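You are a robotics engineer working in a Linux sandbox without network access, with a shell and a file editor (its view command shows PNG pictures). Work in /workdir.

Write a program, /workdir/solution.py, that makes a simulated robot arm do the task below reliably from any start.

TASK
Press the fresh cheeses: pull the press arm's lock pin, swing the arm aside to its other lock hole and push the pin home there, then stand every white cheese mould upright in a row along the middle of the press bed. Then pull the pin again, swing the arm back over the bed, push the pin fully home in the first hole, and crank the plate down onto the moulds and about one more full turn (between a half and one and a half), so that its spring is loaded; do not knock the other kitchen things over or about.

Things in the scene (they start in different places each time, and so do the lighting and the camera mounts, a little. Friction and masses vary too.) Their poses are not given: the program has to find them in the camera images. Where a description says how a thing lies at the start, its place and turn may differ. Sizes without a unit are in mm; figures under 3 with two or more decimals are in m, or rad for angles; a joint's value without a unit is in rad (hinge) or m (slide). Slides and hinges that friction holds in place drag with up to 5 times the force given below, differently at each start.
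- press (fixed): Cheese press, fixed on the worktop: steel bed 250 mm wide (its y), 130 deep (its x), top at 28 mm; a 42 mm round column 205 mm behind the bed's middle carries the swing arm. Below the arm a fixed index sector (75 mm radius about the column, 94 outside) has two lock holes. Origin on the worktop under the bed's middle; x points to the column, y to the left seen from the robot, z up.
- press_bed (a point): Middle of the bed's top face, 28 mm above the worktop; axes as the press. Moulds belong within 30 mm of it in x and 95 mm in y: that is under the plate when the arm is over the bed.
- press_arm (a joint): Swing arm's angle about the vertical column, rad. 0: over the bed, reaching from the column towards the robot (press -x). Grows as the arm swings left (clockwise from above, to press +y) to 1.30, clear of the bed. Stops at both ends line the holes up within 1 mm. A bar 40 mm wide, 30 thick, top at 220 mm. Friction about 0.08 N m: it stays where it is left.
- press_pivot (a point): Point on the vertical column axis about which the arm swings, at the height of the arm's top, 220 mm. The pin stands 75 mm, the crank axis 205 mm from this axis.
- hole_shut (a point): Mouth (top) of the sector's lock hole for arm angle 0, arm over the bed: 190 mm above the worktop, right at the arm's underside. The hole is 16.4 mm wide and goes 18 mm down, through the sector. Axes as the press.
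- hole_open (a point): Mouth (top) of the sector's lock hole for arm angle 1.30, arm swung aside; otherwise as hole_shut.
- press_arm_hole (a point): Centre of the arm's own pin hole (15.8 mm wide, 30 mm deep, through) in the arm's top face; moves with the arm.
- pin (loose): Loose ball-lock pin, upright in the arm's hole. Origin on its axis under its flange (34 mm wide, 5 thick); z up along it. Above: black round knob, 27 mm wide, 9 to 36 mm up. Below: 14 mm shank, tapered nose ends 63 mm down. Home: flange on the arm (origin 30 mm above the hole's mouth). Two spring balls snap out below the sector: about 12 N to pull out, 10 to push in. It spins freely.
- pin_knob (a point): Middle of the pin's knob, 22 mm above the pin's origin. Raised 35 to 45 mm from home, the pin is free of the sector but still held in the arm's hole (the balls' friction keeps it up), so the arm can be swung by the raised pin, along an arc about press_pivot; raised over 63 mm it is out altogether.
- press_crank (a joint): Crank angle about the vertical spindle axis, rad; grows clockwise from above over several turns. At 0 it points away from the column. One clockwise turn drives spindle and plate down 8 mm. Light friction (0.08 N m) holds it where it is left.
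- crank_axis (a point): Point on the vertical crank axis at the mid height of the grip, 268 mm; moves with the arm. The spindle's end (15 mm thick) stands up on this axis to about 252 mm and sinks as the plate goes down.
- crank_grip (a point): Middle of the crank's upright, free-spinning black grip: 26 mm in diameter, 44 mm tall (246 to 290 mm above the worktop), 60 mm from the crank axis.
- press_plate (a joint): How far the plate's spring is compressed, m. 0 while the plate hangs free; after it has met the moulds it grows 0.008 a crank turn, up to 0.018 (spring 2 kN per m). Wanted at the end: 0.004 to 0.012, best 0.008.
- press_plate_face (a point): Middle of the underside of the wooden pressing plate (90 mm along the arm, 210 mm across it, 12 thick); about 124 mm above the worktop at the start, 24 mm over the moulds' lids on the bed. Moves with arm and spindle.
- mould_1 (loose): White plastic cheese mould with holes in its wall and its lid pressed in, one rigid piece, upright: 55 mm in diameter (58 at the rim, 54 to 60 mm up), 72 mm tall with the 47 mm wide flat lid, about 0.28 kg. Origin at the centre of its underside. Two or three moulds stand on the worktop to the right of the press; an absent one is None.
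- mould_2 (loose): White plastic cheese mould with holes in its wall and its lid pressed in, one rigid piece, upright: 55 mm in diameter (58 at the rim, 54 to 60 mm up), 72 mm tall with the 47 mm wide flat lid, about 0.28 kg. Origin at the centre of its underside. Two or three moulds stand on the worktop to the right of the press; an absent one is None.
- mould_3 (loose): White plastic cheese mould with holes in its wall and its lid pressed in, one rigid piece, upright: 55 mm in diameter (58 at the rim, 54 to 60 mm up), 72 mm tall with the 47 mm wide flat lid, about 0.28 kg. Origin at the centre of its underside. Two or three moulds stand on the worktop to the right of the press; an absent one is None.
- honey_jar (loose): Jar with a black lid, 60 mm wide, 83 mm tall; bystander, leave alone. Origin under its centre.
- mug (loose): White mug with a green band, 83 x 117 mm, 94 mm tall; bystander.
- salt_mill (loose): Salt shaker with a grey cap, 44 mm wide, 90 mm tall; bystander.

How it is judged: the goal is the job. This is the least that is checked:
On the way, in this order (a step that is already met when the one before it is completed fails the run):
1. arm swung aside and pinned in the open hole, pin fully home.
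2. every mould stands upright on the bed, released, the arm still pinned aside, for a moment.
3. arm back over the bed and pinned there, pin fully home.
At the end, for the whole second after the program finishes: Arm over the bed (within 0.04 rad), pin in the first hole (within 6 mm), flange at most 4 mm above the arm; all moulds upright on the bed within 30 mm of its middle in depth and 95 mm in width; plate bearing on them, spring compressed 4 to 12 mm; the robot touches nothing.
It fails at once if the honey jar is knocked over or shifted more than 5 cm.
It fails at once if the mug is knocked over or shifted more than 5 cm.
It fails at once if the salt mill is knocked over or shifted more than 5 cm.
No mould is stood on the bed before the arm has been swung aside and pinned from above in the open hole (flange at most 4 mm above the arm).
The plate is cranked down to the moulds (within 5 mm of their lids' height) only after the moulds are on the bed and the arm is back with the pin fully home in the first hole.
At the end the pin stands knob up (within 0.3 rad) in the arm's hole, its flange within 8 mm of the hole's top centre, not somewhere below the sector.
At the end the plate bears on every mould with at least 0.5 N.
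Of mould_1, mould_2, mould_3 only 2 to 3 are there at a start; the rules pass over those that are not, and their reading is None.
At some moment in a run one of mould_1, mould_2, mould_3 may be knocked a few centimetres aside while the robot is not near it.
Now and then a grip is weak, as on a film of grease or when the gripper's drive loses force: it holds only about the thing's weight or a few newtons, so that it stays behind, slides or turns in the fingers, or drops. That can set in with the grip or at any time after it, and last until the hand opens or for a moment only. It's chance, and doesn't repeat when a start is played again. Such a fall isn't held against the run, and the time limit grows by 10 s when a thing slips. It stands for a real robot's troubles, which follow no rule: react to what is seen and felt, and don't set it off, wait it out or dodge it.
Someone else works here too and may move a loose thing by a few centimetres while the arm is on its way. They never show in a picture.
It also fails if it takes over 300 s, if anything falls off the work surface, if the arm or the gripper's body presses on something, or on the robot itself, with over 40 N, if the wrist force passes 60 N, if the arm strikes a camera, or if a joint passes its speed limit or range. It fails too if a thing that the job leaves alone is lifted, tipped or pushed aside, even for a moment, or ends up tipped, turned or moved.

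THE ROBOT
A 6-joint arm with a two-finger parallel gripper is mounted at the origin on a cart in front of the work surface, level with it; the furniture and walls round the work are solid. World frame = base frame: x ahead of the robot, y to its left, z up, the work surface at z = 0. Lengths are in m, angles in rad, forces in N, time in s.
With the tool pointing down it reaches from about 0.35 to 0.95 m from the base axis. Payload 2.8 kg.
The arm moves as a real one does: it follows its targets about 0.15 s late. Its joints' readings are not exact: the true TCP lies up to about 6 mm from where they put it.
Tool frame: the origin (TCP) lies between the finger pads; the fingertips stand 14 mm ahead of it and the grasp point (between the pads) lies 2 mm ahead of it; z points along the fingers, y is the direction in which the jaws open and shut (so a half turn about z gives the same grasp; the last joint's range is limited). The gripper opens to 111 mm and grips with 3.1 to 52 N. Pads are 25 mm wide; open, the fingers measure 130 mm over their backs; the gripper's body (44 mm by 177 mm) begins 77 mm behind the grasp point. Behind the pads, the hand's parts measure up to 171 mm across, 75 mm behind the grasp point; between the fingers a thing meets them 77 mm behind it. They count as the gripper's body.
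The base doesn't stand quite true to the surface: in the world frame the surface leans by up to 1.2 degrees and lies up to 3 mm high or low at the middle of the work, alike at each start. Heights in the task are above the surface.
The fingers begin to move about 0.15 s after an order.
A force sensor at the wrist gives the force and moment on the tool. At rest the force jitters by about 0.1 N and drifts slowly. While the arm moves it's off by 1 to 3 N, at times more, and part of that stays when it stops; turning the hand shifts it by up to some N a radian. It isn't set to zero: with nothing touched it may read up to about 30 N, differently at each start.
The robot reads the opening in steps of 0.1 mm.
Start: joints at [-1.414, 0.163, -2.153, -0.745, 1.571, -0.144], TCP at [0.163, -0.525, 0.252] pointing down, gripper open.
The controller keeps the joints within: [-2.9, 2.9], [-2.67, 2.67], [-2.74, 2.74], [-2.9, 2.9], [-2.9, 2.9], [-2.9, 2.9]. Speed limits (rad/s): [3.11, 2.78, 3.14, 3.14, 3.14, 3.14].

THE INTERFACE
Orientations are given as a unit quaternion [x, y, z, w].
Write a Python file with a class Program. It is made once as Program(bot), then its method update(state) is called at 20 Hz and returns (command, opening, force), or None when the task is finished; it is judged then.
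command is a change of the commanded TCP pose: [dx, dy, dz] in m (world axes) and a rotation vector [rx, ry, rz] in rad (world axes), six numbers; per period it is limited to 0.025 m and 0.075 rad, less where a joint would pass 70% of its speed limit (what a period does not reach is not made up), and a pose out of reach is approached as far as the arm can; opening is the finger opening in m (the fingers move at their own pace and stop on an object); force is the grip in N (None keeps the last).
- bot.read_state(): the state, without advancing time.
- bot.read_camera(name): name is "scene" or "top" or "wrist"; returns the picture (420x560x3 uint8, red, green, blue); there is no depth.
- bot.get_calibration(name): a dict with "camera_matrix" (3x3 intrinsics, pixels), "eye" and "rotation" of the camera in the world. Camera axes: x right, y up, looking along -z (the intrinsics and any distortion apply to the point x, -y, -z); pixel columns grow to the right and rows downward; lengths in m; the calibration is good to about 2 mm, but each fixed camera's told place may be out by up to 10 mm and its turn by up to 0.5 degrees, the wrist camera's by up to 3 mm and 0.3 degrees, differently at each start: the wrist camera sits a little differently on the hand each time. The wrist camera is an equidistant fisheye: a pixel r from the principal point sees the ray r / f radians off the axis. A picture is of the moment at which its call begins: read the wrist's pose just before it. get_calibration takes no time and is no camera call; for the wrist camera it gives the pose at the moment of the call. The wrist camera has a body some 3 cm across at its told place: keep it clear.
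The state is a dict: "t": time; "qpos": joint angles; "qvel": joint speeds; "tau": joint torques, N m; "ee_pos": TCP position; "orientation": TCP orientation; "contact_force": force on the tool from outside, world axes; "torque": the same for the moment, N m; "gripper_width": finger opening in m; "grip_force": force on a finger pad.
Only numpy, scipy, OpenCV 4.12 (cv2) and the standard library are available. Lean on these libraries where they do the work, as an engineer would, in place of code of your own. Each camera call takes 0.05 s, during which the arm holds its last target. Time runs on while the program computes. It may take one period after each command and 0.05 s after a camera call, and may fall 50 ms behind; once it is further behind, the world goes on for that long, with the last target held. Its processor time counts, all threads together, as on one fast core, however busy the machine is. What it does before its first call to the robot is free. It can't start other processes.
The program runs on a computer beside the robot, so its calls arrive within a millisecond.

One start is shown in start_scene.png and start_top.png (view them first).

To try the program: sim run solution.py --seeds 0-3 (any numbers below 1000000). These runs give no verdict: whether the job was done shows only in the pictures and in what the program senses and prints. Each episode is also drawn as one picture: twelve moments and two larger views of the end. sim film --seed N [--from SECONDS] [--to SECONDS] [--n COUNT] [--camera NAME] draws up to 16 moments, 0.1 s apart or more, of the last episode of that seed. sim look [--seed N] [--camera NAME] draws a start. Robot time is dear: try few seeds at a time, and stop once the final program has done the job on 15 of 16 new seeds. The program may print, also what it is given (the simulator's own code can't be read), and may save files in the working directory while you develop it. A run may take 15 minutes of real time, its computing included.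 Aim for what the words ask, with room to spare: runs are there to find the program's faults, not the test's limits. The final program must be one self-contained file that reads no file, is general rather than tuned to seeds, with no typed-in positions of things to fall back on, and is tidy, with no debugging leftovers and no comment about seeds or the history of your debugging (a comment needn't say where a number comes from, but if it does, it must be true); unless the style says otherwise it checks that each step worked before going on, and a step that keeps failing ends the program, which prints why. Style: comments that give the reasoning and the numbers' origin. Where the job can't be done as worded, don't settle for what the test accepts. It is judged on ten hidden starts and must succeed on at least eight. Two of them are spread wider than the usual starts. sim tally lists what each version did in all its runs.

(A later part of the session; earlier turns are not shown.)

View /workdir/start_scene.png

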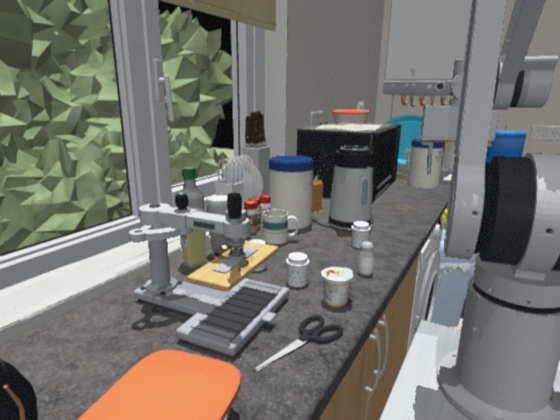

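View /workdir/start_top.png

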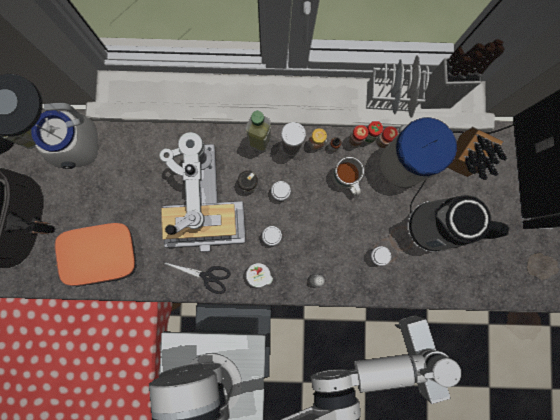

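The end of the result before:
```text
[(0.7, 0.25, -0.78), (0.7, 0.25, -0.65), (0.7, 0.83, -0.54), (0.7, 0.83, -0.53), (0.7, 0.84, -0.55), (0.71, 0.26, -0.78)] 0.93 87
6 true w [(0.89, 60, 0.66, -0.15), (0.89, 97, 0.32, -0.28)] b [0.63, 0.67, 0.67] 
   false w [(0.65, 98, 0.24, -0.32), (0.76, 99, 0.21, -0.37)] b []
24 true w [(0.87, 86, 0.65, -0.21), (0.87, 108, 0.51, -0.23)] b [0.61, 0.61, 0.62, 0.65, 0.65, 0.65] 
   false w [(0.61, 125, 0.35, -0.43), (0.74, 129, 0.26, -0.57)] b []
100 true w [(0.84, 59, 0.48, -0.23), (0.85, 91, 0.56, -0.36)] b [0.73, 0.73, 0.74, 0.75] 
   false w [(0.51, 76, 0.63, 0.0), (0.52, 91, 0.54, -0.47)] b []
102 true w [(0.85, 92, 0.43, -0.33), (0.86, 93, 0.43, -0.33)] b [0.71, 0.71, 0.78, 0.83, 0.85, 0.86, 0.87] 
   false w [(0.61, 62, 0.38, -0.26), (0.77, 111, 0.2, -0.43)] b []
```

```bash
cd /workdir && wc -l solution.py && python3 -c "import ast;ast.parse(open('solution.py').read())" && sim tally | tail -30; time sim run solution.py --seeds 200-203 2>&1 | tee -a dev/final.txt
```

```text
1448 solution.py
version 1, dev/probe0.py: 1 runs, on seeds 0; peak wrist force 0 N, highest fall 0 mm, largest shift of a thing to be left alone 0 mm
version 2, dev/probe1.py: 1 runs, on seeds 0; peak wrist force 1 N, highest fall 0 mm, largest shift of a thing to be left alone 0 mm
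version 3, dev/probe2.py: 3 runs, on seeds 6,20,23; peak wrist force 2 N, highest fall 0 mm, largest shift of a thing to be left alone 0 mm
version 4, dev/run.py: 1 runs, on seeds 0; peak wrist force 50 N, highest fall 0 mm, largest shift of a thing to be left alone 0 mm
version 5, dev/run.py: 1 runs, on seeds 6; peak wrist force 38 N, highest fall 1 mm, largest shift of a thing to be left alone 150 mm
version 6, dev/probe3.py: 1 runs, on seeds 1; peak wrist force 2 N, highest fall 0 mm, largest shift of a thing to be left alone 0 mm
version 7, dev/run.py: 3 runs, on seeds 0,20,23; peak wrist force 21 N, highest fall 0 mm, largest shift of a thing to be left alone 0 mm
version 8, dev/run.py: 4 runs, on seeds 6,24,100-101; peak wrist force 26 N, highest fall 1 mm, largest shift of a thing to be left alone 150 mm
version 9, dev/run.py: 2 runs, on seeds 100-101; peak wrist force 25 N, highest fall 0 mm, largest shift of a thing to be left alone 0 mm
version 10, dev/run.py: 2 runs, on seeds 100,102; peak wrist force 26 N, highest fall 40 mm, largest shift of a thing to be left alone 0 mm
version 11, dev/run.py: 2 runs, on seeds 100,102; peak wrist force 27 N, highest fall 17 mm, largest shift of a thing to be left alone 0 mm
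The program as it stands hasn't run.
seed 200: ran (177.22 s, 5.62 s of it while the program computed)
  peaks (forces smoothed over 0.04 s; joint_speed as a share of its limit): {'wrist_N': 32.63, 'joint_speed': 0.4}
  printed:
      28.9 s  found the press and 3 moulds
      53.9 s  the pin did not go home
      56.8 s  arm pinned at 1.307 rad, pin 0.0 mm from home
     114.5 s  the moulds stand in a row
     140.1 s  arm pinned at 0.007 rad, pin 0.0 mm from home
     143.9 s  plate at 126.0 mm, spring at 0.0 mm
     175.8 s  plate at 99.8 mm, spring at 7.6 mm
     175.8 s  done
seed 201: ran (172.54 s, 6.44 s of it while the program computed)
  peaks (forces smoothed over 0.04 s; joint_speed as a share of its limit): {'wrist_N': 23.88, 'joint_speed': 0.41}; upsets: ['mould_2 knocked at 11.5 s']
  printed:
      29.3 s  found the press and 3 moulds
      57.7 s  arm pinned at 1.302 rad, pin 0.0 mm from home
     111.9 s  the moulds stand in a row
     137.6 s  arm pinned at 0.008 rad, pin 0.0 mm from home
     141.4 s  plate at 122.3 mm, spring at 0.0 mm
     171.0 s  plate at 99.4 mm, spring at 7.2 mm
     171.0 s  done
seed 202: ran (193.65 s, 7.4 s of it while the program computed)
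  peaks (forces smoothed over 0.04 s; joint_speed as a share of its limit): {'wrist_N': 24.17, 'joint_speed': 0.41}; upsets: ['mould_1 knocked at 36.0 s']
  printed:
      25.9 s  found the press and 3 moulds
      54.0 s  arm pinned at 1.305 rad, pin 0.0 mm from home
      88.5 s  a mould was moved against something: mapping the worktop again
     131.4 s  the moulds stand in a row
     156.8 s  arm pinned at 0.009 rad, pin 0.0 mm from home
     160.9 s  plate at 125.2 mm, spring at 0.0 mm
     192.1 s  plate at 99.5 mm, spring at 7.3 mm
     192.1 s  done
seed 203: ran (182.62 s, 8.17 s of it while the program computed)
  peaks (forces smoothed over 0.04 s; joint_speed as a share of its limit): {'wrist_N': 23.27, 'joint_speed': 0.6}; upsets: ['mould_3 knocked at 15.7 s', 'mould_2 was moved 23 mm at 102.1 s']
  printed:
      25.8 s  found the press and 2 moulds
      53.8 s  arm pinned at 1.303 rad, pin 0.0 mm from home
      56.4 s  a mould was moved against something: mapping the worktop again
     121.1 s  the moulds stand in a row
     147.2 s  arm pinned at 0.011 rad, pin 0.0 mm from home
     151.3 s  plate at 122.5 mm, spring at 0.0 mm
     180.9 s  plate at 99.6 mm, spring at 7.4 mm
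     180.9 s  done
seed 200 drawn, picture: /workdir/pics/film_25_200.png
seed 201 drawn, picture: /workdir/pics/film_25_201.png
seed 202 drawn, picture: /workdir/pics/film_25_202.png
seed 203 drawn, picture: /workdir/pics/film_25_203.png
4 run

real	11m7.105s
user	0m0.063s
sys	0m0.023s
```

View /workdir/pics/film_25_200.png

View /workdir/pics/film_25_201.png

View /workdir/pics/film_25_202.png

View /workdir/pics/film_25_203.png

```bash
cd /workdir && sim tally | tail -2; cat solution.py | sed -n 1,760p
```

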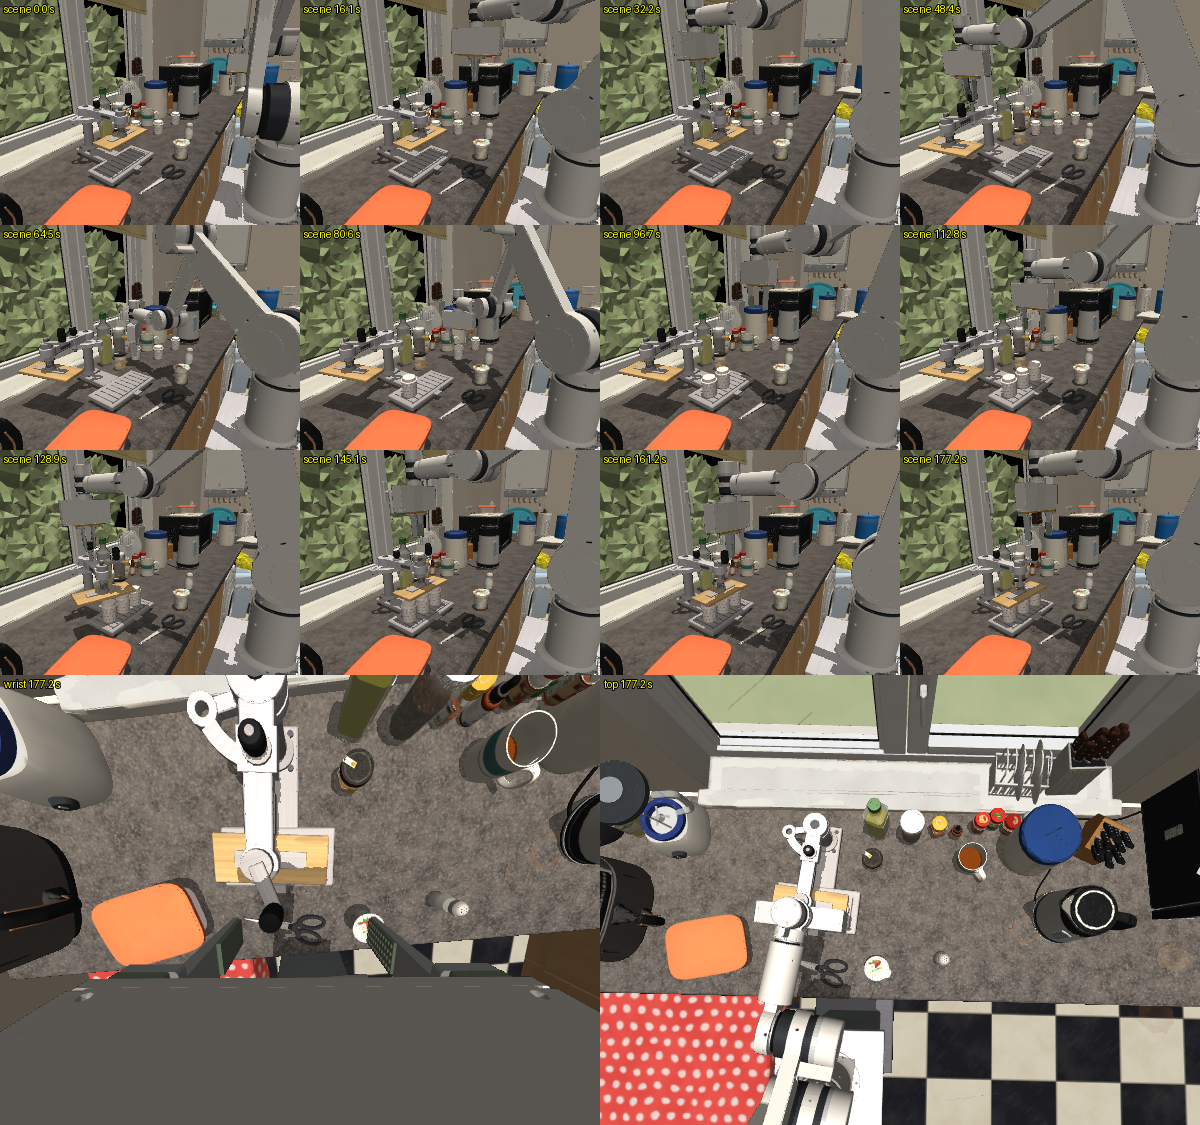

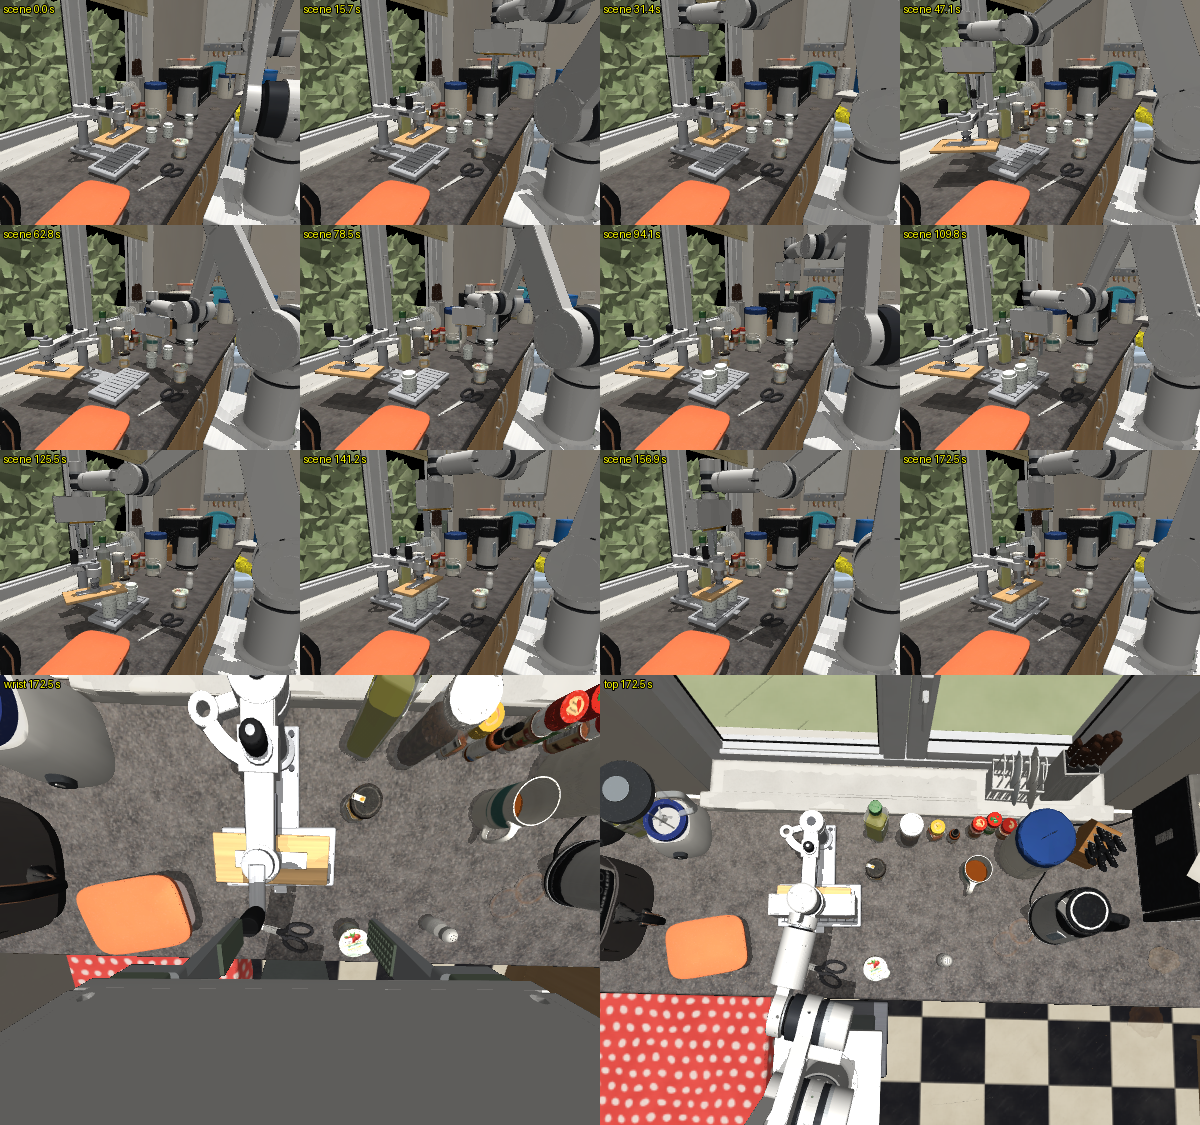

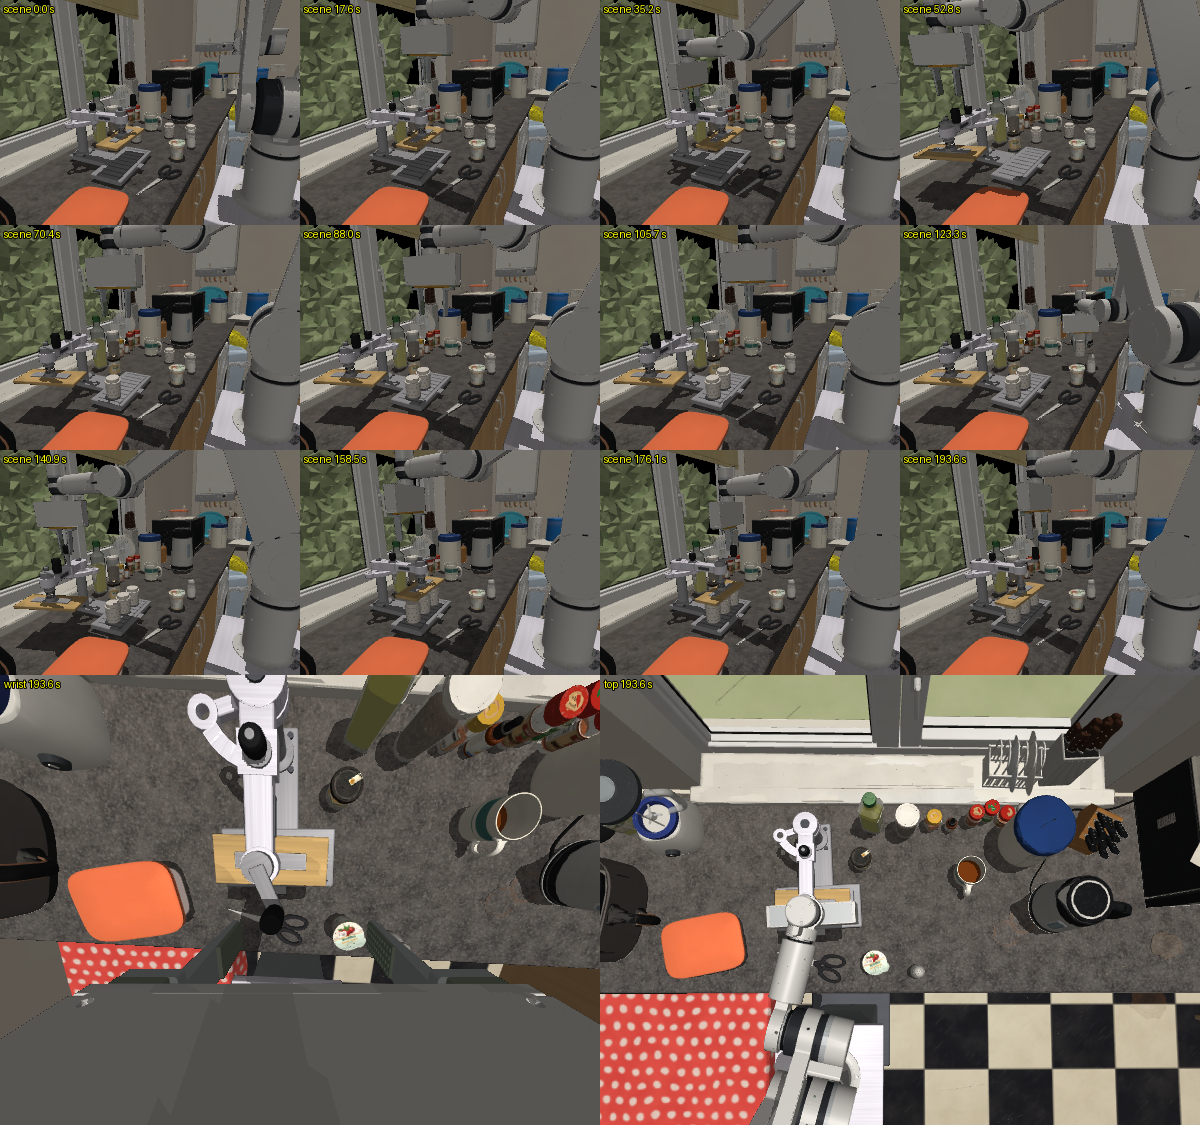

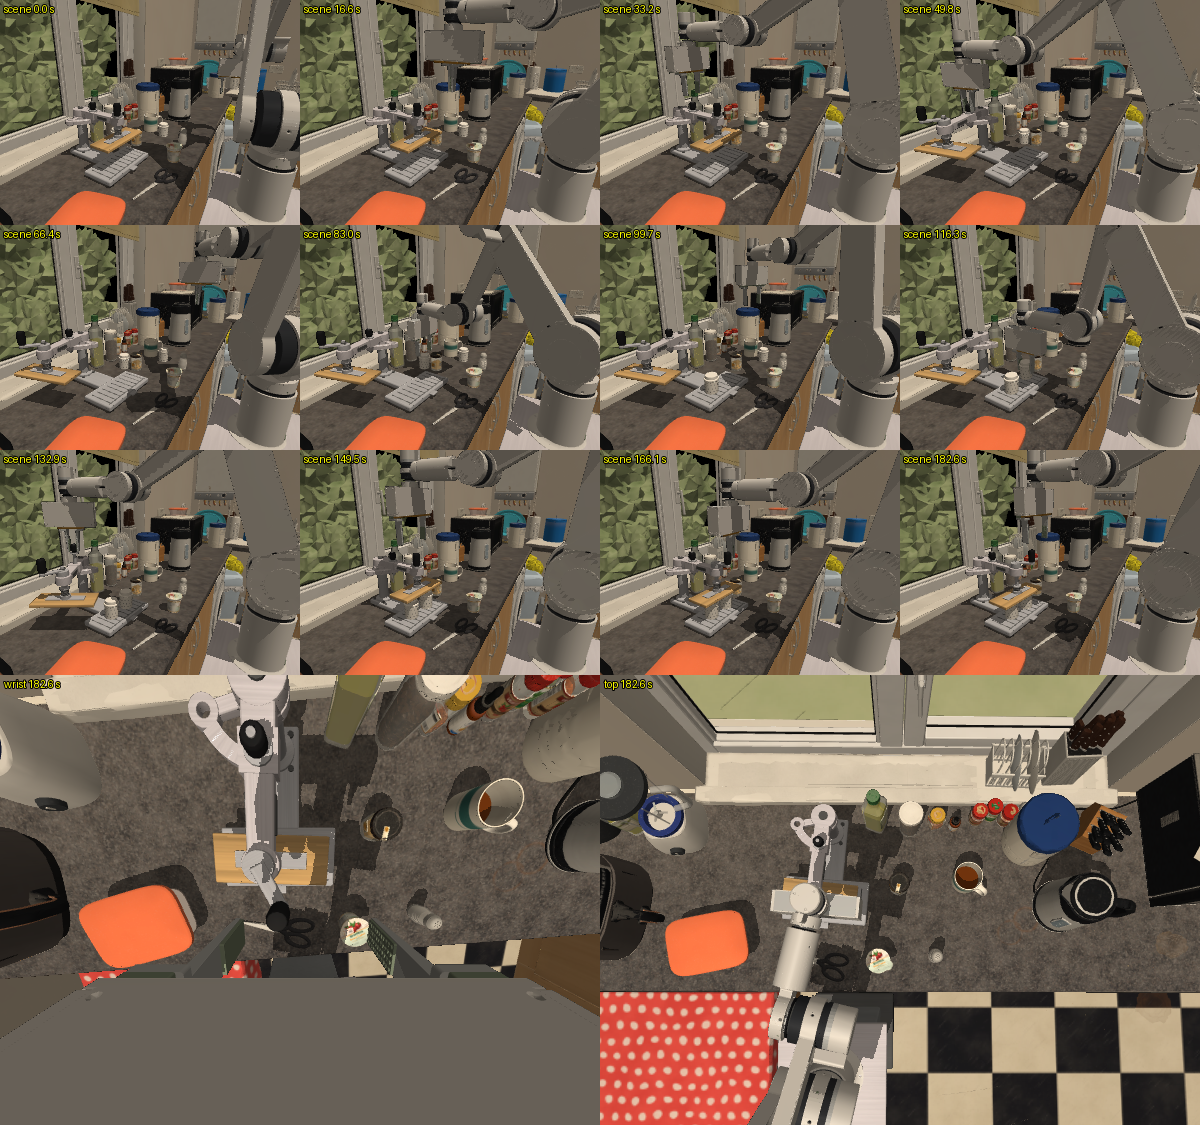

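```text
version 11, dev/run.py: 2 runs, on seeds 100,102; peak wrist force 27 N, highest fall 17 mm, largest shift of a thing to be left alone 0 mm
version 12, solution.py as it stands: 4 runs, on seeds 200-203; peak wrist force 33 N, highest fall 0 mm, largest shift of a thing to be left alone 0 mm
"""Press the fresh cheeses.

Plan
  1. The top camera finds the press roughly. A flight over the worktop with the
     wrist camera gives the surface's lean, the moulds, and where there is room.
  2. The wrist camera fits a model of the press; the pin is pulled, the arm swung
     to its stop by the pin, and the pin pushed home, all under force control.
  3. Each mould is looked at again, gripped, carried round the other things and
     set down by touch. The row is checked and put right if need be.
  4. The arm is swung back and pinned, and the crank turned. The plate's height
     is measured before and after, which gives the spring's compression.

Every action is a generator that yields one command per control period.
Units are m, rad, N and s. After the survey all positions are in the worktop's
frame (z = 0 on the surface). Sizes are from the task's description unless they
are marked "measured", which means taken from this robot's pictures and logs.
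"""
import itertools
from dataclasses import dataclass, replace

import cv2
import numpy as np
from scipy import ndimage
from scipy.optimize import least_squares, linear_sum_assignment
from scipy.spatial.transform import Rotation

cv2.setNumThreads(1)         # all threads' time is charged, so more of them gain nothing

DT = 0.05
UP = np.array([0.0, 0.0, 1.0])

# The press.
ARM_TOP = 0.220
SECTOR_TOP = 0.190
BED_TOP = 0.028
BED_HALF = np.array([0.065, 0.125])
PIN_REACH = 0.075            # from the column's axis
CRANK_REACH = 0.205          # from the column's axis; the bed's middle too
OPEN_ANGLE = 1.30
IN_HOLE = 0.05               # the pinned arm's play (2.1 mm at the pin) plus measuring error
CRANK_RADIUS = 0.060
PITCH = 0.008                # plate travel per crank turn
PLATE_HALF = np.array([0.045, 0.105])
PLATE_THICKNESS = 0.012
PLATE_START = 0.124          # the plate's underside, roughly
HUB_RADIUS = 0.0323          # measured: the arm's boss round the column
CAP_RADIUS, CAP_TOP = 0.0117, 0.222        # measured: dark cap on that boss
RING_RADIUS = 0.0186                       # measured: ring round the open hole
BUTTON_RADIUS, BUTTON_TOP = 0.0051, 0.0405  # measured: pale button on the knob

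# The moulds.
RIM_RADIUS, RIM_TOP = 0.029, 0.060
LID_RADIUS, LID_TOP = 0.0235, 0.072

# The hand. COMPLIANCE is how fast it yields, in m/s per N. Against a stop the arm is about
# 8 N/mm stiff and answers 0.25 s late (measured); the product of the three should stay under 1.
COMPLIANCE = 0.0004
MOULD_GAUGE = 0.055          # the gripper's reading on a mould, pads squeezed
TRAVEL = 0.335               # TCP height: the fingertips clear a raised pin (0.30) and the crank
SURVEY = 0.350
KNOB_HOLD = 0.026            # TCP over the pin's origin: the fingertips stay 7 mm off the flange
CRANK_PUSH = 0.278           # TCP height: the fingertips are level with the grip's middle
MOULD_HOLD = 0.044           # TCP over a mould's underside: the rim lies in the pads' middle


class Failure(Exception):
    """A step keeps failing; the message says which and why."""


def heading(angle):
    """Horizontal unit vector(s) at `angle` anticlockwise from x."""
    angle = np.asarray(angle, float)
    return np.stack([np.cos(angle), np.sin(angle), np.zeros_like(angle)], -1)


def flat_distance(a, b):
    return np.linalg.norm((np.asarray(a) - b)[..., :2], axis=-1)


def yaw_range(point):
    """The hand's yaws at `point` that keep the last joint 0.08 rad inside its 2.9 rad.

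    That joint's angle is the first joint's less the yaw; the start pose shows that
    the TCP lies 79 mm to the left of the first joint's direction.
    """
    x, y = point[..., 0], point[..., 1]
    first = np.arctan2(y, x) - np.arcsin(0.079 / np.hypot(x, y))
    return first - 2.82, first + 2.82


def blur(image, sigma):
    return cv2.GaussianBlur(image, (0, 0), sigma)


# ---------------------------------------------------------------- pictures

@dataclass(frozen=True)
class Frame:
    """A frame given by its axes and origin in the world."""
    axes: np.ndarray
    origin: np.ndarray

    def point(self, world_point):
        return (world_point - self.origin) @ self.axes


WORLD = Frame(np.eye(3), np.zeros(3))


class Grid:
    """A horizontal raster: rows run along x, columns along y."""

    def __init__(self, low, high, step):
        self.low, self.step = np.array(low[:2], float), step
        self.x, self.y = np.meshgrid(np.arange(low[0], high[0], step),
                                     np.arange(low[1], high[1], step), indexing="ij")

    def points(self, z):
        return np.stack([self.x, self.y, np.broadcast_to(z, self.x.shape)], -1)

    def index(self, points):
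        """Fractional (row, column) of points."""
        return (points[..., :2] - self.low) / self.step


class View:
    """One picture with the pose it was taken from."""

    def __init__(self, name, picture, calibration, hand_orientation):
        self.fisheye = name == "wrist"
        self.matrix = np.asarray(calibration["camera_matrix"])
        self.world_eye = np.asarray(calibration["eye"])
        self.world_axes = Rotation.from_quat(calibration["rotation"]).as_matrix() * [1, -1, -1]
        self.world_hand = Rotation.from_quat(hand_orientation).as_matrix()
        self.place(WORLD)
        rgb = picture.astype(np.float32)
        # In the logarithm a contrast is the same in sun and in shadow; so is the
        # colour ratio that sets wood apart from steel. The offsets tame the noise.
        self.shade = blur(np.log(rgb.mean(2) + 15), 0.7)
        self.wood = blur(np.log((rgb[..., 0] + rgb[..., 1] + 20) / (2 * rgb[..., 2] + 20)), 0.7)
        self.colour = np.log((rgb.max(2) + 15) / (rgb.min(2) + 15))

    def place(self, frame, mount=(0.0, 0.0)):
        """Express the pose in `frame`; `mount` is the camera's error along tool x and y."""
        self.axes = frame.axes.T @ self.world_axes
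        self.hand = frame.axes.T @ self.world_hand
        self.eye = frame.point(self.world_eye) + self.hand[:, :2] @ mount * self.fisheye
        return self

    def project(self, points):
        ray = (points - self.eye) @ self.axes
        if self.fisheye:
            side = np.hypot(ray[..., 0], ray[..., 1]) + 1e-12
            scale = np.arctan2(side, ray[..., 2]) / side
        else:
            scale = 1 / ray[..., 2]
        return ray[..., :2] * scale[..., None] * self.matrix[0, 0] + self.matrix[:2, 2]

    def shows(self, pixels):
        """Inside the picture; below row 335 the wrist camera sees only the hand (measured)."""
        height, width = self.shade.shape
        return ((pixels > 2) & (pixels < [width - 3, 335 if self.fisheye else height - 3])).all(-1)

    def sample(self, channel, pixels):
        return ndimage.map_coordinates(getattr(self, channel), [pixels[..., 1], pixels[..., 0]],
                                       order=1, mode="nearest")

    def plan(self, channel, points):
        """The picture as it falls on a raster of points, and which of them it shows."""
        pixels = self.project(points).astype(np.float32)
        image = cv2.remap(getattr(self, channel), pixels, None, cv2.INTER_LINEAR,
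                          borderMode=cv2.BORDER_REPLICATE)
        return image, self.shows(pixels)


def texture(view, points, grain=2.0):
    """Detail finer than `grain` cells, clipped so that strong edges do not drown it."""
    image, shown = view.plan("shade", points)
    return np.clip(image - blur(image, grain), -0.05, 0.05) * shown


# ---------------------------------------------------------------- edge models

@dataclass
class Outline:
    """Points on the top edge of an upright prism, with their outward normals."""
    points: np.ndarray
    normals: np.ndarray
    sign: int                 # +1: the channel is higher inside, -1: lower, 0: hidden
    depth: float = 0.0        # sides that face the camera show this much lower
    channel: str = "shade"

    def seen_from(self, view):
        facing = ((view.eye - self.points) * self.normals).sum(1) > 0
        return self.points - self.depth * facing[:, None] * UP

    def steps(self, view, offsets):
        """Pixels, pixel normals, and the contrast over 2 px at offsets along the normals."""
        points = self.seen_from(view)
        pixels = view.project(points)
        along = view.project(points + 1e-4 * np.cross(UP, self.normals)) - pixels
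        normals = along[:, ::-1] * [1, -1] / np.linalg.norm(along, axis=1, keepdims=True)
        outward = view.project(points + 1e-4 * self.normals) - pixels
        normals *= np.sign((outward * normals).sum(1, keepdims=True))

        def at(shift):
            return view.sample(self.channel, pixels[:, None] + shift[:, None] * normals[:, None])

        return pixels, normals, self.sign * (at(offsets - 1) - at(offsets + 1))


def circle(centre, radius, sign, depth=0.0, count=32):
    normals = heading(np.arange(count) * 2 * np.pi / count)
    return Outline(centre + radius * normals, normals, sign, depth)


def sides(centre, yaw, half, quarters, sign, depth=0.0, channel="shade"):
    """Sides of a rectangle; `quarters` picks them by their normals' quarter turns from `yaw`."""
    points, normals = [], []
    for quarter in quarters:
        normal, along = heading(yaw + np.pi / 2 * np.array([quarter, quarter + 1]))
        out, length = half[quarter % 2], half[1 - quarter % 2]
        spread = np.linspace(-0.9, 0.9, 16)[:, None] * length
        points.append(centre + out * normal + spread * along)
        normals.append(np.tile(normal, (len(spread), 1)))
    return Outline(np.vstack(points), np.vstack(normals), sign, depth, channel)


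def support(views, outlines, slack=0.5):
    """The share of the outlines' visible points that have an edge within `slack` px."""
    found = []
    for view, outline in itertools.product(views, [one for one in outlines if one.sign]):
        pixels, _, step = outline.steps(view, np.linspace(-slack, slack, int(2 * slack) + 1))
        found.append(np.clip(step.max(1) / 0.15, 0, 1)[view.shows(pixels)])
    found = np.concatenate(found)
    return found.mean() if len(found) else 0.0


def fit_edges(views, model, start, spread, reaches=(6, 4, 2.5, 1.5), mount_spread=None):
    """Fit `model(parameters) -> outlines` to the pictures' edges.

    Each round looks for the best edge within `reach` px along every normal and
    solves a robust least squares problem, with `spread` as the prior's standard
    deviation. With `mount_spread` the wrist camera's place on the hand is fitted
    too; its correction is the second result.
    """
    count = len(start)
    spread = np.r_[spread, [mount_spread or 1e-9] * 2]
    start = np.r_[start, 0.0, 0.0]
    scaled = np.zeros(len(start))
    for reach in reaches:
        offsets = np.arange(-reach, reach + 0.01, 0.25)
        outlines = model((start + scaled * spread)[:count])
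        matches = []
        for view in views:
            targets, directions, drops, good = [], [], [], []
            for outline in outlines:
                pixels, normals, step = outline.steps(view, offsets)
                best = step.max(1, keepdims=True)
                near = np.abs(offsets - offsets[step.argmax(1)][:, None]) < 1.1
                weight = np.maximum(step - 0.7 * best, 0) * near + 1e-12
                shift = weight @ offsets / weight.sum(1)
                targets.append(pixels + shift[:, None] * normals)
                directions.append(normals)
                drops.append(outline.seen_from(view) - outline.points)
                good.append((best[:, 0] > 0.08) & view.shows(pixels))
            matches.append([np.concatenate(x) for x in (targets, directions, drops, good)])

        def residuals(trial):
            values = start + trial * spread
            points = np.vstack([outline.points for outline in model(values[:count])])
            errors = []
            for view, (targets, directions, drops, good) in zip(views, matches):
                pixels = view.project(points + drops - view.hand[:, :2] @ values[count:])
                errors.append(((pixels - targets) * directions).sum(1)[good])
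            errors = np.concatenate(errors)
            # Cauchy loss on the edges alone: the prior must stay quadratic.
            robust = np.sign(errors) * np.sqrt(np.log1p((4 * errors / reach) ** 2))
            return np.r_[robust, trial]

        scaled = least_squares(residuals, scaled, max_nfev=8).x
    values = start + scaled * spread
    return values[:count], values[count:]


def disc_map(view, grid, z, radius, side=None):
    """For every cell: how much of a bright disc's edge is seen round it (1 = all of it).

    With a direction `side`, only that side of the disc counts.
    """
    image, shown = view.plan("shade", grid.points(z))
    gx, gy = np.gradient(blur(image, 0.8) if side is None else image)
    norm = np.sqrt(gx ** 2 + gy ** 2 + 0.035 ** 2)
    size = int(radius / grid.step) + 2
    kx, ky = np.mgrid[-size:size + 1, -size:size + 1]
    distance = np.hypot(kx, ky) + 1e-6
    ring = np.maximum(1 - np.abs(distance - radius / grid.step), 0)
    if side is not None:
        ring *= np.clip(np.cos(np.arctan2(ky, kx) - np.arctan2(side[1], side[0])) + 0.5, 0, 1)
    ring /= ring.sum()
    return -sum(cv2.filter2D(g / norm * shown, -1, ring * k / distance,
                             borderType=cv2.BORDER_CONSTANT) for g, k in ((gx, kx), (gy, ky)))


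def peaks(score, grid, least, apart):
    """Local maxima above `least` as (score, point), best first."""
    top = ndimage.maximum_filter(score, 2 * int(apart / grid.step) + 1)
    found = [(score[i, j], np.array([grid.x[i, j], grid.y[i, j], 0.0]))
             for i, j in np.argwhere((score == top) & (score > least))]
    return sorted(found, key=lambda item: -item[0])


# ---------------------------------------------------------------- the press

@dataclass(frozen=True)
class Press:
    """The column's foot, the press's yaw, and its moving parts."""
    x: float
    y: float
    z: float
    yaw: float
    swing: float = 0.0
    lift: float = 0.0          # of the pin, from home
    crank: float = 0.0
    plate: float = PLATE_START
    knob_along: float = 0.0    # a raised pin leans: its knob's offset towards the column
    knob_across: float = 0.0   # and to the arm's left

    @property
    def foot(self):
        return np.array([self.x, self.y, self.z])

    @property
    def arm_yaw(self):
        """The direction from the arm's tip to the column."""
        return self.yaw - self.swing

    def on_arm(self, reach, height):
        return self.foot - reach * heading(self.arm_yaw) + height * UP

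    def on_bed(self, x=0.0, y=0.0):
        return (self.foot + (x - CRANK_REACH) * heading(self.yaw)
< truncated lines 345-489 >
...np.arange(-np.pi, np.pi, 0.06)]
    return fit_press(views, max(trials, key=blackness), dict(crank=0.05), Press.grip_outlines,
                     reaches=(4, 2.5))[0]


# ---------------------------------------------------------------- the moulds

def mould_outlines(base):
    return [circle(base + RIM_TOP * UP, RIM_RADIUS, 1), circle(base + LID_TOP * UP, LID_RADIUS, 1)]


def white_lids(view, grid, level):
    """The cells at which a lid would be in the picture and colourless."""
    size = (int(0.03 / grid.step) | 1,) * 2           # a square that fits inside the lid
    colour, shown = view.plan("colour", grid.points(level + LID_TOP))
    shown = cv2.erode(shown.astype(np.uint8), np.ones(size, np.uint8), iterations=2)
    # Warm light tints a lid by up to 0.14 (measured); twice that is allowed.
    return (cv2.blur(colour, size) < 0.28) & (shown > 0)


def worktop_mould_map(view, grid):
    """How like a mould on the dark worktop each cell looks (measured: over 0.83, others 0.7)."""
    rim = disc_map(view, grid, RIM_TOP, RIM_RADIUS)
    lid = disc_map(view, grid, LID_TOP, LID_RADIUS)
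    # From straight above the white lid melts into the rim, from aside it hides part of it.
    return (0.7 * np.maximum(rim, lid) + 0.3 * np.minimum(rim, lid)) * white_lids(view, grid, 0.0)


def bed_mould_map(view, grid, around):
    """The same on the bed, where sunlit steel is as white as a mould.

    What remains is the shaded wall under lid and rim on the side that faces the
    camera, and that the lid hides the bed's thin dark grooves.
    """
    side = view.eye - around
    edges = (disc_map(view, grid, BED_TOP + RIM_TOP, RIM_RADIUS, side)
             + disc_map(view, grid, BED_TOP + LID_TOP, LID_RADIUS, side)) / 2
    image = view.plan("shade", grid.points(BED_TOP + LID_TOP))[0]
    lines = cv2.morphologyEx(image, cv2.MORPH_BLACKHAT, np.ones((5, 5), np.uint8))
    plain = cv2.blur(lines, (int(0.028 / grid.step) | 1,) * 2) < 0.012
    return edges * plain * white_lids(view, grid, BED_TOP)


def over_bed(press, points, margin=0.0):
    return (np.abs(press.bed_coordinates(points)) < BED_HALF + margin).all(-1)


def find_moulds(view, press, around, span, front):
    """The bases of the upright moulds that one wrist picture shows within `span` of a point.

    Nothing before the worktop's `front` edge counts: the floor's white tiles look alike.
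    """
    grid = Grid(around - span - 0.04, around + span + 0.04, 0.002)
    bed = over_bed(press, grid.points(0))
    starts = peaks(worktop_mould_map(view, grid) * ~bed * (grid.x > front), grid, 0.75, 0.03)
    if bed.any():
        starts += [(score, base + BED_TOP * UP) for score, base
                   in peaks(bed_mould_map(view, grid, around) * bed, grid, 0.45, 0.04)]
    return [fit_edges([view], mould_outlines, base + press.z * UP, [0.003, 0.003, 0.001],
                      reaches=(3, 2))[0] for _, base in starts]


def wall_pattern(view, base):
    """The holes in a mould's wall as a unit vector of contrast.

    The patch is low enough to show under the plate, and keeps off the mould's
    outline, whose contrast flips when a shadow falls on the bed.
    """
    away = (base - view.eye) * [1, 1, 0] / flat_distance(base, view.eye)
    across, height = np.meshgrid(np.linspace(-0.02, 0.02, 21), np.linspace(0.006, 0.044, 20))
    bulge = np.sqrt(RIM_RADIUS ** 2 - across ** 2)
    pattern = texture(view, base + across[..., None] * np.cross(UP, away)
                      - bulge[..., None] * away + height[..., None] * UP, grain=1.3)
    return pattern.ravel() / (np.linalg.norm(pattern) + 1e-9)


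def pair_up(known, found, within):
    """The best one-to-one matching of two lists of places, as {known index: found place}."""
    if not known or not found:
        return {}
    distance = np.minimum(flat_distance(np.array(known)[:, None], np.array(found)), within)
    return {int(i): found[j] for i, j in zip(*linear_sum_assignment(distance))
            if distance[i, j] < within}


# ---------------------------------------------------------------- free space

def likeness(a, b, window):
    """Local normalised cross-correlation."""
    return blur(a * b, window) / np.sqrt(blur(a * a, window) * blur(b * b, window) + 1e-9)


def neighbours(views):
    """Pairs of views far enough apart to show height, near enough to look alike."""
    return [(i, j) for i, j in itertools.combinations(range(len(views)), 2)
            if 0.07 < flat_distance(views[i].eye, views[j].eye) < 0.33]


def find_surface(views, grid):
    """The worktop's frame: the plane on which the pictures' speckle coincides."""
    levels = np.arange(-0.021, 0.0151, 0.003)    # 3 mm, the lean and the hand's 6 mm error
    pairs = neighbours(views)
    match = []
    for level in levels:
        plans = [texture(view, grid.points(level)) for view in views]
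        match.append(sum(blur(plans[i] * plans[j], 5.0) for i, j in pairs))
    match = np.array(match)
    weight = np.maximum(match - 0.7 * match.max(0), 0) + 1e-12
    height = np.tensordot(levels, weight, 1) / weight.sum(0)
    sharpness = match.max(0) - np.median(match, 0)
    good = (sharpness > np.percentile(sharpness, 75))
    design = np.c_[grid.x[good], grid.y[good], np.ones(good.sum())]
    plane = least_squares(lambda p: (design @ p - height[good]) / 0.001, np.zeros(3),
                          loss="soft_l1").x
    if np.median(np.abs(design @ plane - height[good])) > 0.003:
        raise Failure("the worktop's plane could not be measured")
    return Frame(Rotation.from_rotvec([plane[1], -plane[0], 0]).as_matrix(), plane[2] * UP)


def bare_worktop(views, grid):
    """For each view, the cells where it sees bare worktop: two other views agree with it there."""
    plans = [[texture(view, grid.points(level)) for view in views] for level in (-0.002, 0.002)]
    votes = np.zeros((len(views),) + grid.x.shape, np.uint8)
    for i, j in neighbours(views):
        votes[[i, j]] += np.maximum(*[likeness(plan[i], plan[j], 2.2) for plan in plans]) > 0.7
    # Chance agreement comes in specks and slivers, real worktop in patches.
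    disc = cv2.getStructuringElement(cv2.MORPH_ELLIPSE, (7, 7))
    return [cv2.morphologyEx((one >= 2).astype(np.uint8), cv2.MORPH_OPEN, disc) for one in votes]


class Room:
    """Where the hand can go: a cautious height map of everything on the worktop.

    A place is free only if a camera has looked through it at bare worktop, so
    things need not be recognised to be avoided. Moulds may move, so they are cut
    out of the map and passed in as cylinders.
    """
    LEVELS = np.arange(0.02, 0.31, 0.02)
    ROOMY = 0.035             # more clearance than this is of no further use

    def __init__(self, views, grid, press, mould_places):
        self.grid, self.mould_places = grid, np.array(mould_places)
        bare = bare_worktop(views, grid)
        # Straight edges off the worktop (the sill) can agree too; they are cut off from it.
        labels = ndimage.label(np.any(bare, 0))[0]
        worktop = labels == np.bincount(labels[labels > 0]).argmax()
        # The edge itself agrees between pictures, so the count of bare cells rises before it.
        self.front = grid.x[worktop.sum(1) > 0.25 * worktop.sum(1).max(), 0].min() + 0.03

        height = np.zeros(grid.x.shape)
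        for level in self.LEVELS:
            blocked = np.ones(grid.x.shape, bool)
            for view, seen in zip(views, bare):
                floor = view.eye + (grid.points(level) - view.eye) / (1 - level / view.eye[2])
                cells = grid.index(floor)[..., ::-1].astype(np.float32)
                blocked &= cv2.remap(seen * worktop, cells, None, cv2.INTER_NEAREST) == 0
            # A mug's handle overhangs, but above the mug's height (94 mm) nothing floats.
            if level > 0.09:
                blocked &= height > level - 0.001
            height[blocked] = level + 0.02
        floor = grid.points(0)
        height[grid.x < self.front] = 0         # before the worktop there is only air
        for place in mould_places:
            height[flat_distance(floor, place) < RIM_RADIUS + 0.012] = 0
        # The press is known, so it is drawn as it will stand with its arm aside.
        height[over_bed(press, floor, 0.014) | (press.bed_coordinates(floor)[..., 1] > -0.05)] = 0
        height[over_bed(press, floor)] = BED_TOP
        height[flat_distance(floor, press.foot) < HUB_RADIUS + 0.003] = CAP_TOP
        for swing in np.linspace(0, OPEN_ANGLE, 8):
            hole = replace(press, swing=swing).pin(0)
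            height[flat_distance(floor, hole) < RING_RADIUS] = SECTOR_TOP
        aside = replace(press, swing=OPEN_ANGLE)
        from_spindle = np.abs((floor - aside.on_arm(CRANK_REACH, 0))
                              @ heading(aside.arm_yaw + np.array([0, np.pi / 2])).T)
        height[(from_spindle < PLATE_HALF).all(-1)] = ARM_TOP     # plate and arm, as one block

        # Signed distance per level, less the 4 mm that the correlation window eats off a thing.
        self.distance = []
        for level in self.LEVELS:
            solid = ndimage.binary_opening(height > level + 0.001, iterations=2)
            self.distance.append(grid.step * (ndimage.distance_transform_edt(~solid)
                                              - ndimage.distance_transform_edt(solid)) - 0.004)
        self.distance = np.array(self.distance)

    @staticmethod
    def hand(opening, carrying=False):
        """Upright discs that cover the hand: tool x, y, lowest z over the TCP, radius, weight."""
        finger = opening / 2 + 0.006
        parts = [(x, y, -0.014, 0.008, 1.0) for x in (-0.007, 0.007) for y in (-finger, finger)]
        body = [(x, y, 0.014) for x in (-0.011, 0.011) for y in (-0.077, 0.077)]
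        body += [(0, y, 0.024) for y in (-0.045, 0, 0.045)]
        # The map shows a cone of unseen air over each thing, so a slight overlap with the
        # body counts for little, and one that persists 50 mm higher counts in full.
        parts += [(x, y, z, radius, weight) for x, y, radius in body
                  for z, weight in ((0.073, 0.05), (0.123, 0.5))]
        parts += [(0.072, -0.004, 0.130, 0.020, 2.0), (0, 0, 0.19, 0.05, 0.5)]   # camera, wrist
        if carrying:
            parts.append((0, 0, -MOULD_HOLD, RIM_RADIUS, 2.0))
        return np.array(parts)

    def clearance(self, parts, tcp, yaw, moulds):
        """Each part's distance to the nearest thing, for arrays of TCP positions and yaws."""
        yaw = np.asarray(yaw)[..., None]
        centres = (tcp[..., None, :] + parts[:, :1] * heading(yaw)
                   + parts[:, 1:2] * heading(yaw - np.pi / 2) + parts[:, 2:3] * UP)
        level = np.clip(centres[..., 2] / 0.02 - 1, 0, len(self.LEVELS) - 1).astype(int)
        cells = np.clip(np.rint(self.grid.index(centres)).astype(int), 0,
                        np.array(self.grid.x.shape) - 1)
        distance = self.distance[level, cells[..., 0], cells[..., 1]]
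        for base in moulds:
            beside = flat_distance(centres, base) - RIM_RADIUS
            over = centres[..., 2] > base[2] + LID_TOP + 0.01
            distance = np.where(over, distance, np.minimum(distance, beside))
        return distance - parts[:, 3]

    def may_be_stale(self, base):
        """Has a mould moved since the map was made, and so near to something as to push it?"""
        foot = np.array([[0, 0, 0.05, RIM_RADIUS, 1]])
        return (flat_distance(self.mould_places, base).min() > 0.012
                and self.clearance(foot, base * [1, 1, 0], 0.0, [])[0] < 0.01)

    def crowding(self, parts, clearance):
        """A cost that starts gently and rises steeply under 8 mm of clearance."""
        return (np.maximum(1 - clearance / self.ROOMY, 0) ** 2
                + np.maximum(1 - clearance / 0.008, 0) * 2) @ parts[:, 4]

    def plan_grasp(self, base, others, wanted_yaw):
        """The yaw and opening that leave most room round a mould."""
        yaws = np.arange(*yaw_range(base), 0.04)
        options = []
        for opening, handicap in ((0.084, 0.0), (0.072, 0.6)):
            parts = self.hand(opening)
            clearance = self.clearance(parts, base + MOULD_HOLD * UP, yaws, others)
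            cost = self.crowding(parts, clearance) + 0.08 * np.abs(yaws - wanted_yaw) + handicap
            best = cost.argmin()
            options.append((cost[best], yaws[best], opening, clearance[best, :4].min()))
        _, yaw, opening, finger_room = min(options)
        if finger_room < -0.008:
            raise Failure("there is no room for the fingers beside a mould")
        return yaw, opening

    def plan_carry(self, start, start_yaw, goal, goal_yaw, others):
        """Waypoints (TCP, yaw) from over `start` to over `goal`, by way of one corner.

        The lowest way with room is taken, so that a mould that slips lands upright.
        At 55 mm it still clears the bed after sliding 24 mm, down to the pads' tips;
        at 125 mm it clears the bystanders, and at travel height everything.
        """
        parts = self.hand(2 * RIM_RADIUS, carrying=True)
        corners = Grid(np.minimum(start, goal) - [0.12, 0.08, 0],
                       np.maximum(start, goal) + [0.12, 0.01, 0], 0.03).points(0).reshape(-1, 3)
        corners = corners[np.linalg.norm(corners, axis=1) > 0.38]        # within the arm's reach
        corner_yaws = np.repeat(np.linspace(start_yaw, goal_yaw, 3), len(corners))
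        corners = np.tile(corners, (3, 1))
        share = np.linspace(0, 1, 25)
        way = np.concatenate([start + share[:, None] * (corners - start)[:, None],
                              corners[:, None] + share[:, None] * (goal - corners)[:, None]], 1)
        yaws = np.hstack([start_yaw + np.outer(corner_yaws - start_yaw, share),
                          corner_yaws[:, None] + np.outer(goal_yaw - corner_yaws, share)])
        stride = flat_distance(way[:, 1:], way[:, :-1]) + 0.06 * np.abs(np.diff(yaws))
        gone = np.c_[np.zeros(len(way)), stride.cumsum(1)][..., None]
        lowest, highest = yaw_range(way)
        reachable = ((yaws > lowest - 0.02) & (yaws < highest + 0.02)).all(1)
        for height in (0.055 + MOULD_HOLD, 0.125 + MOULD_HOLD, TRAVEL + 0.02):
            way[..., 2] = height
            clearance = self.clearance(parts, way, yaws, others)
            # Tight ends are a given; away from them 15 mm are asked for.
            needed = np.minimum(np.minimum(clearance[:, :1] + 0.1 * gone,
                                           clearance[:, -1:] + 0.1 * (gone[:, -1:] - gone)), 0.015)
            safe = ((clearance > needed - 0.003) | (parts[:, 4] < 0.1)).all((1, 2))
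            # A mould should not be carried over things, even where it clears them.
            underneath = self.clearance(parts[-1:], way * [1, 1, 0] + 0.09 * UP, yaws, others)
            burden = 1 + self.crowding(parts, clearance) + self.crowding(parts[-1:], underneath)
            if (safe & reachable).any():
```

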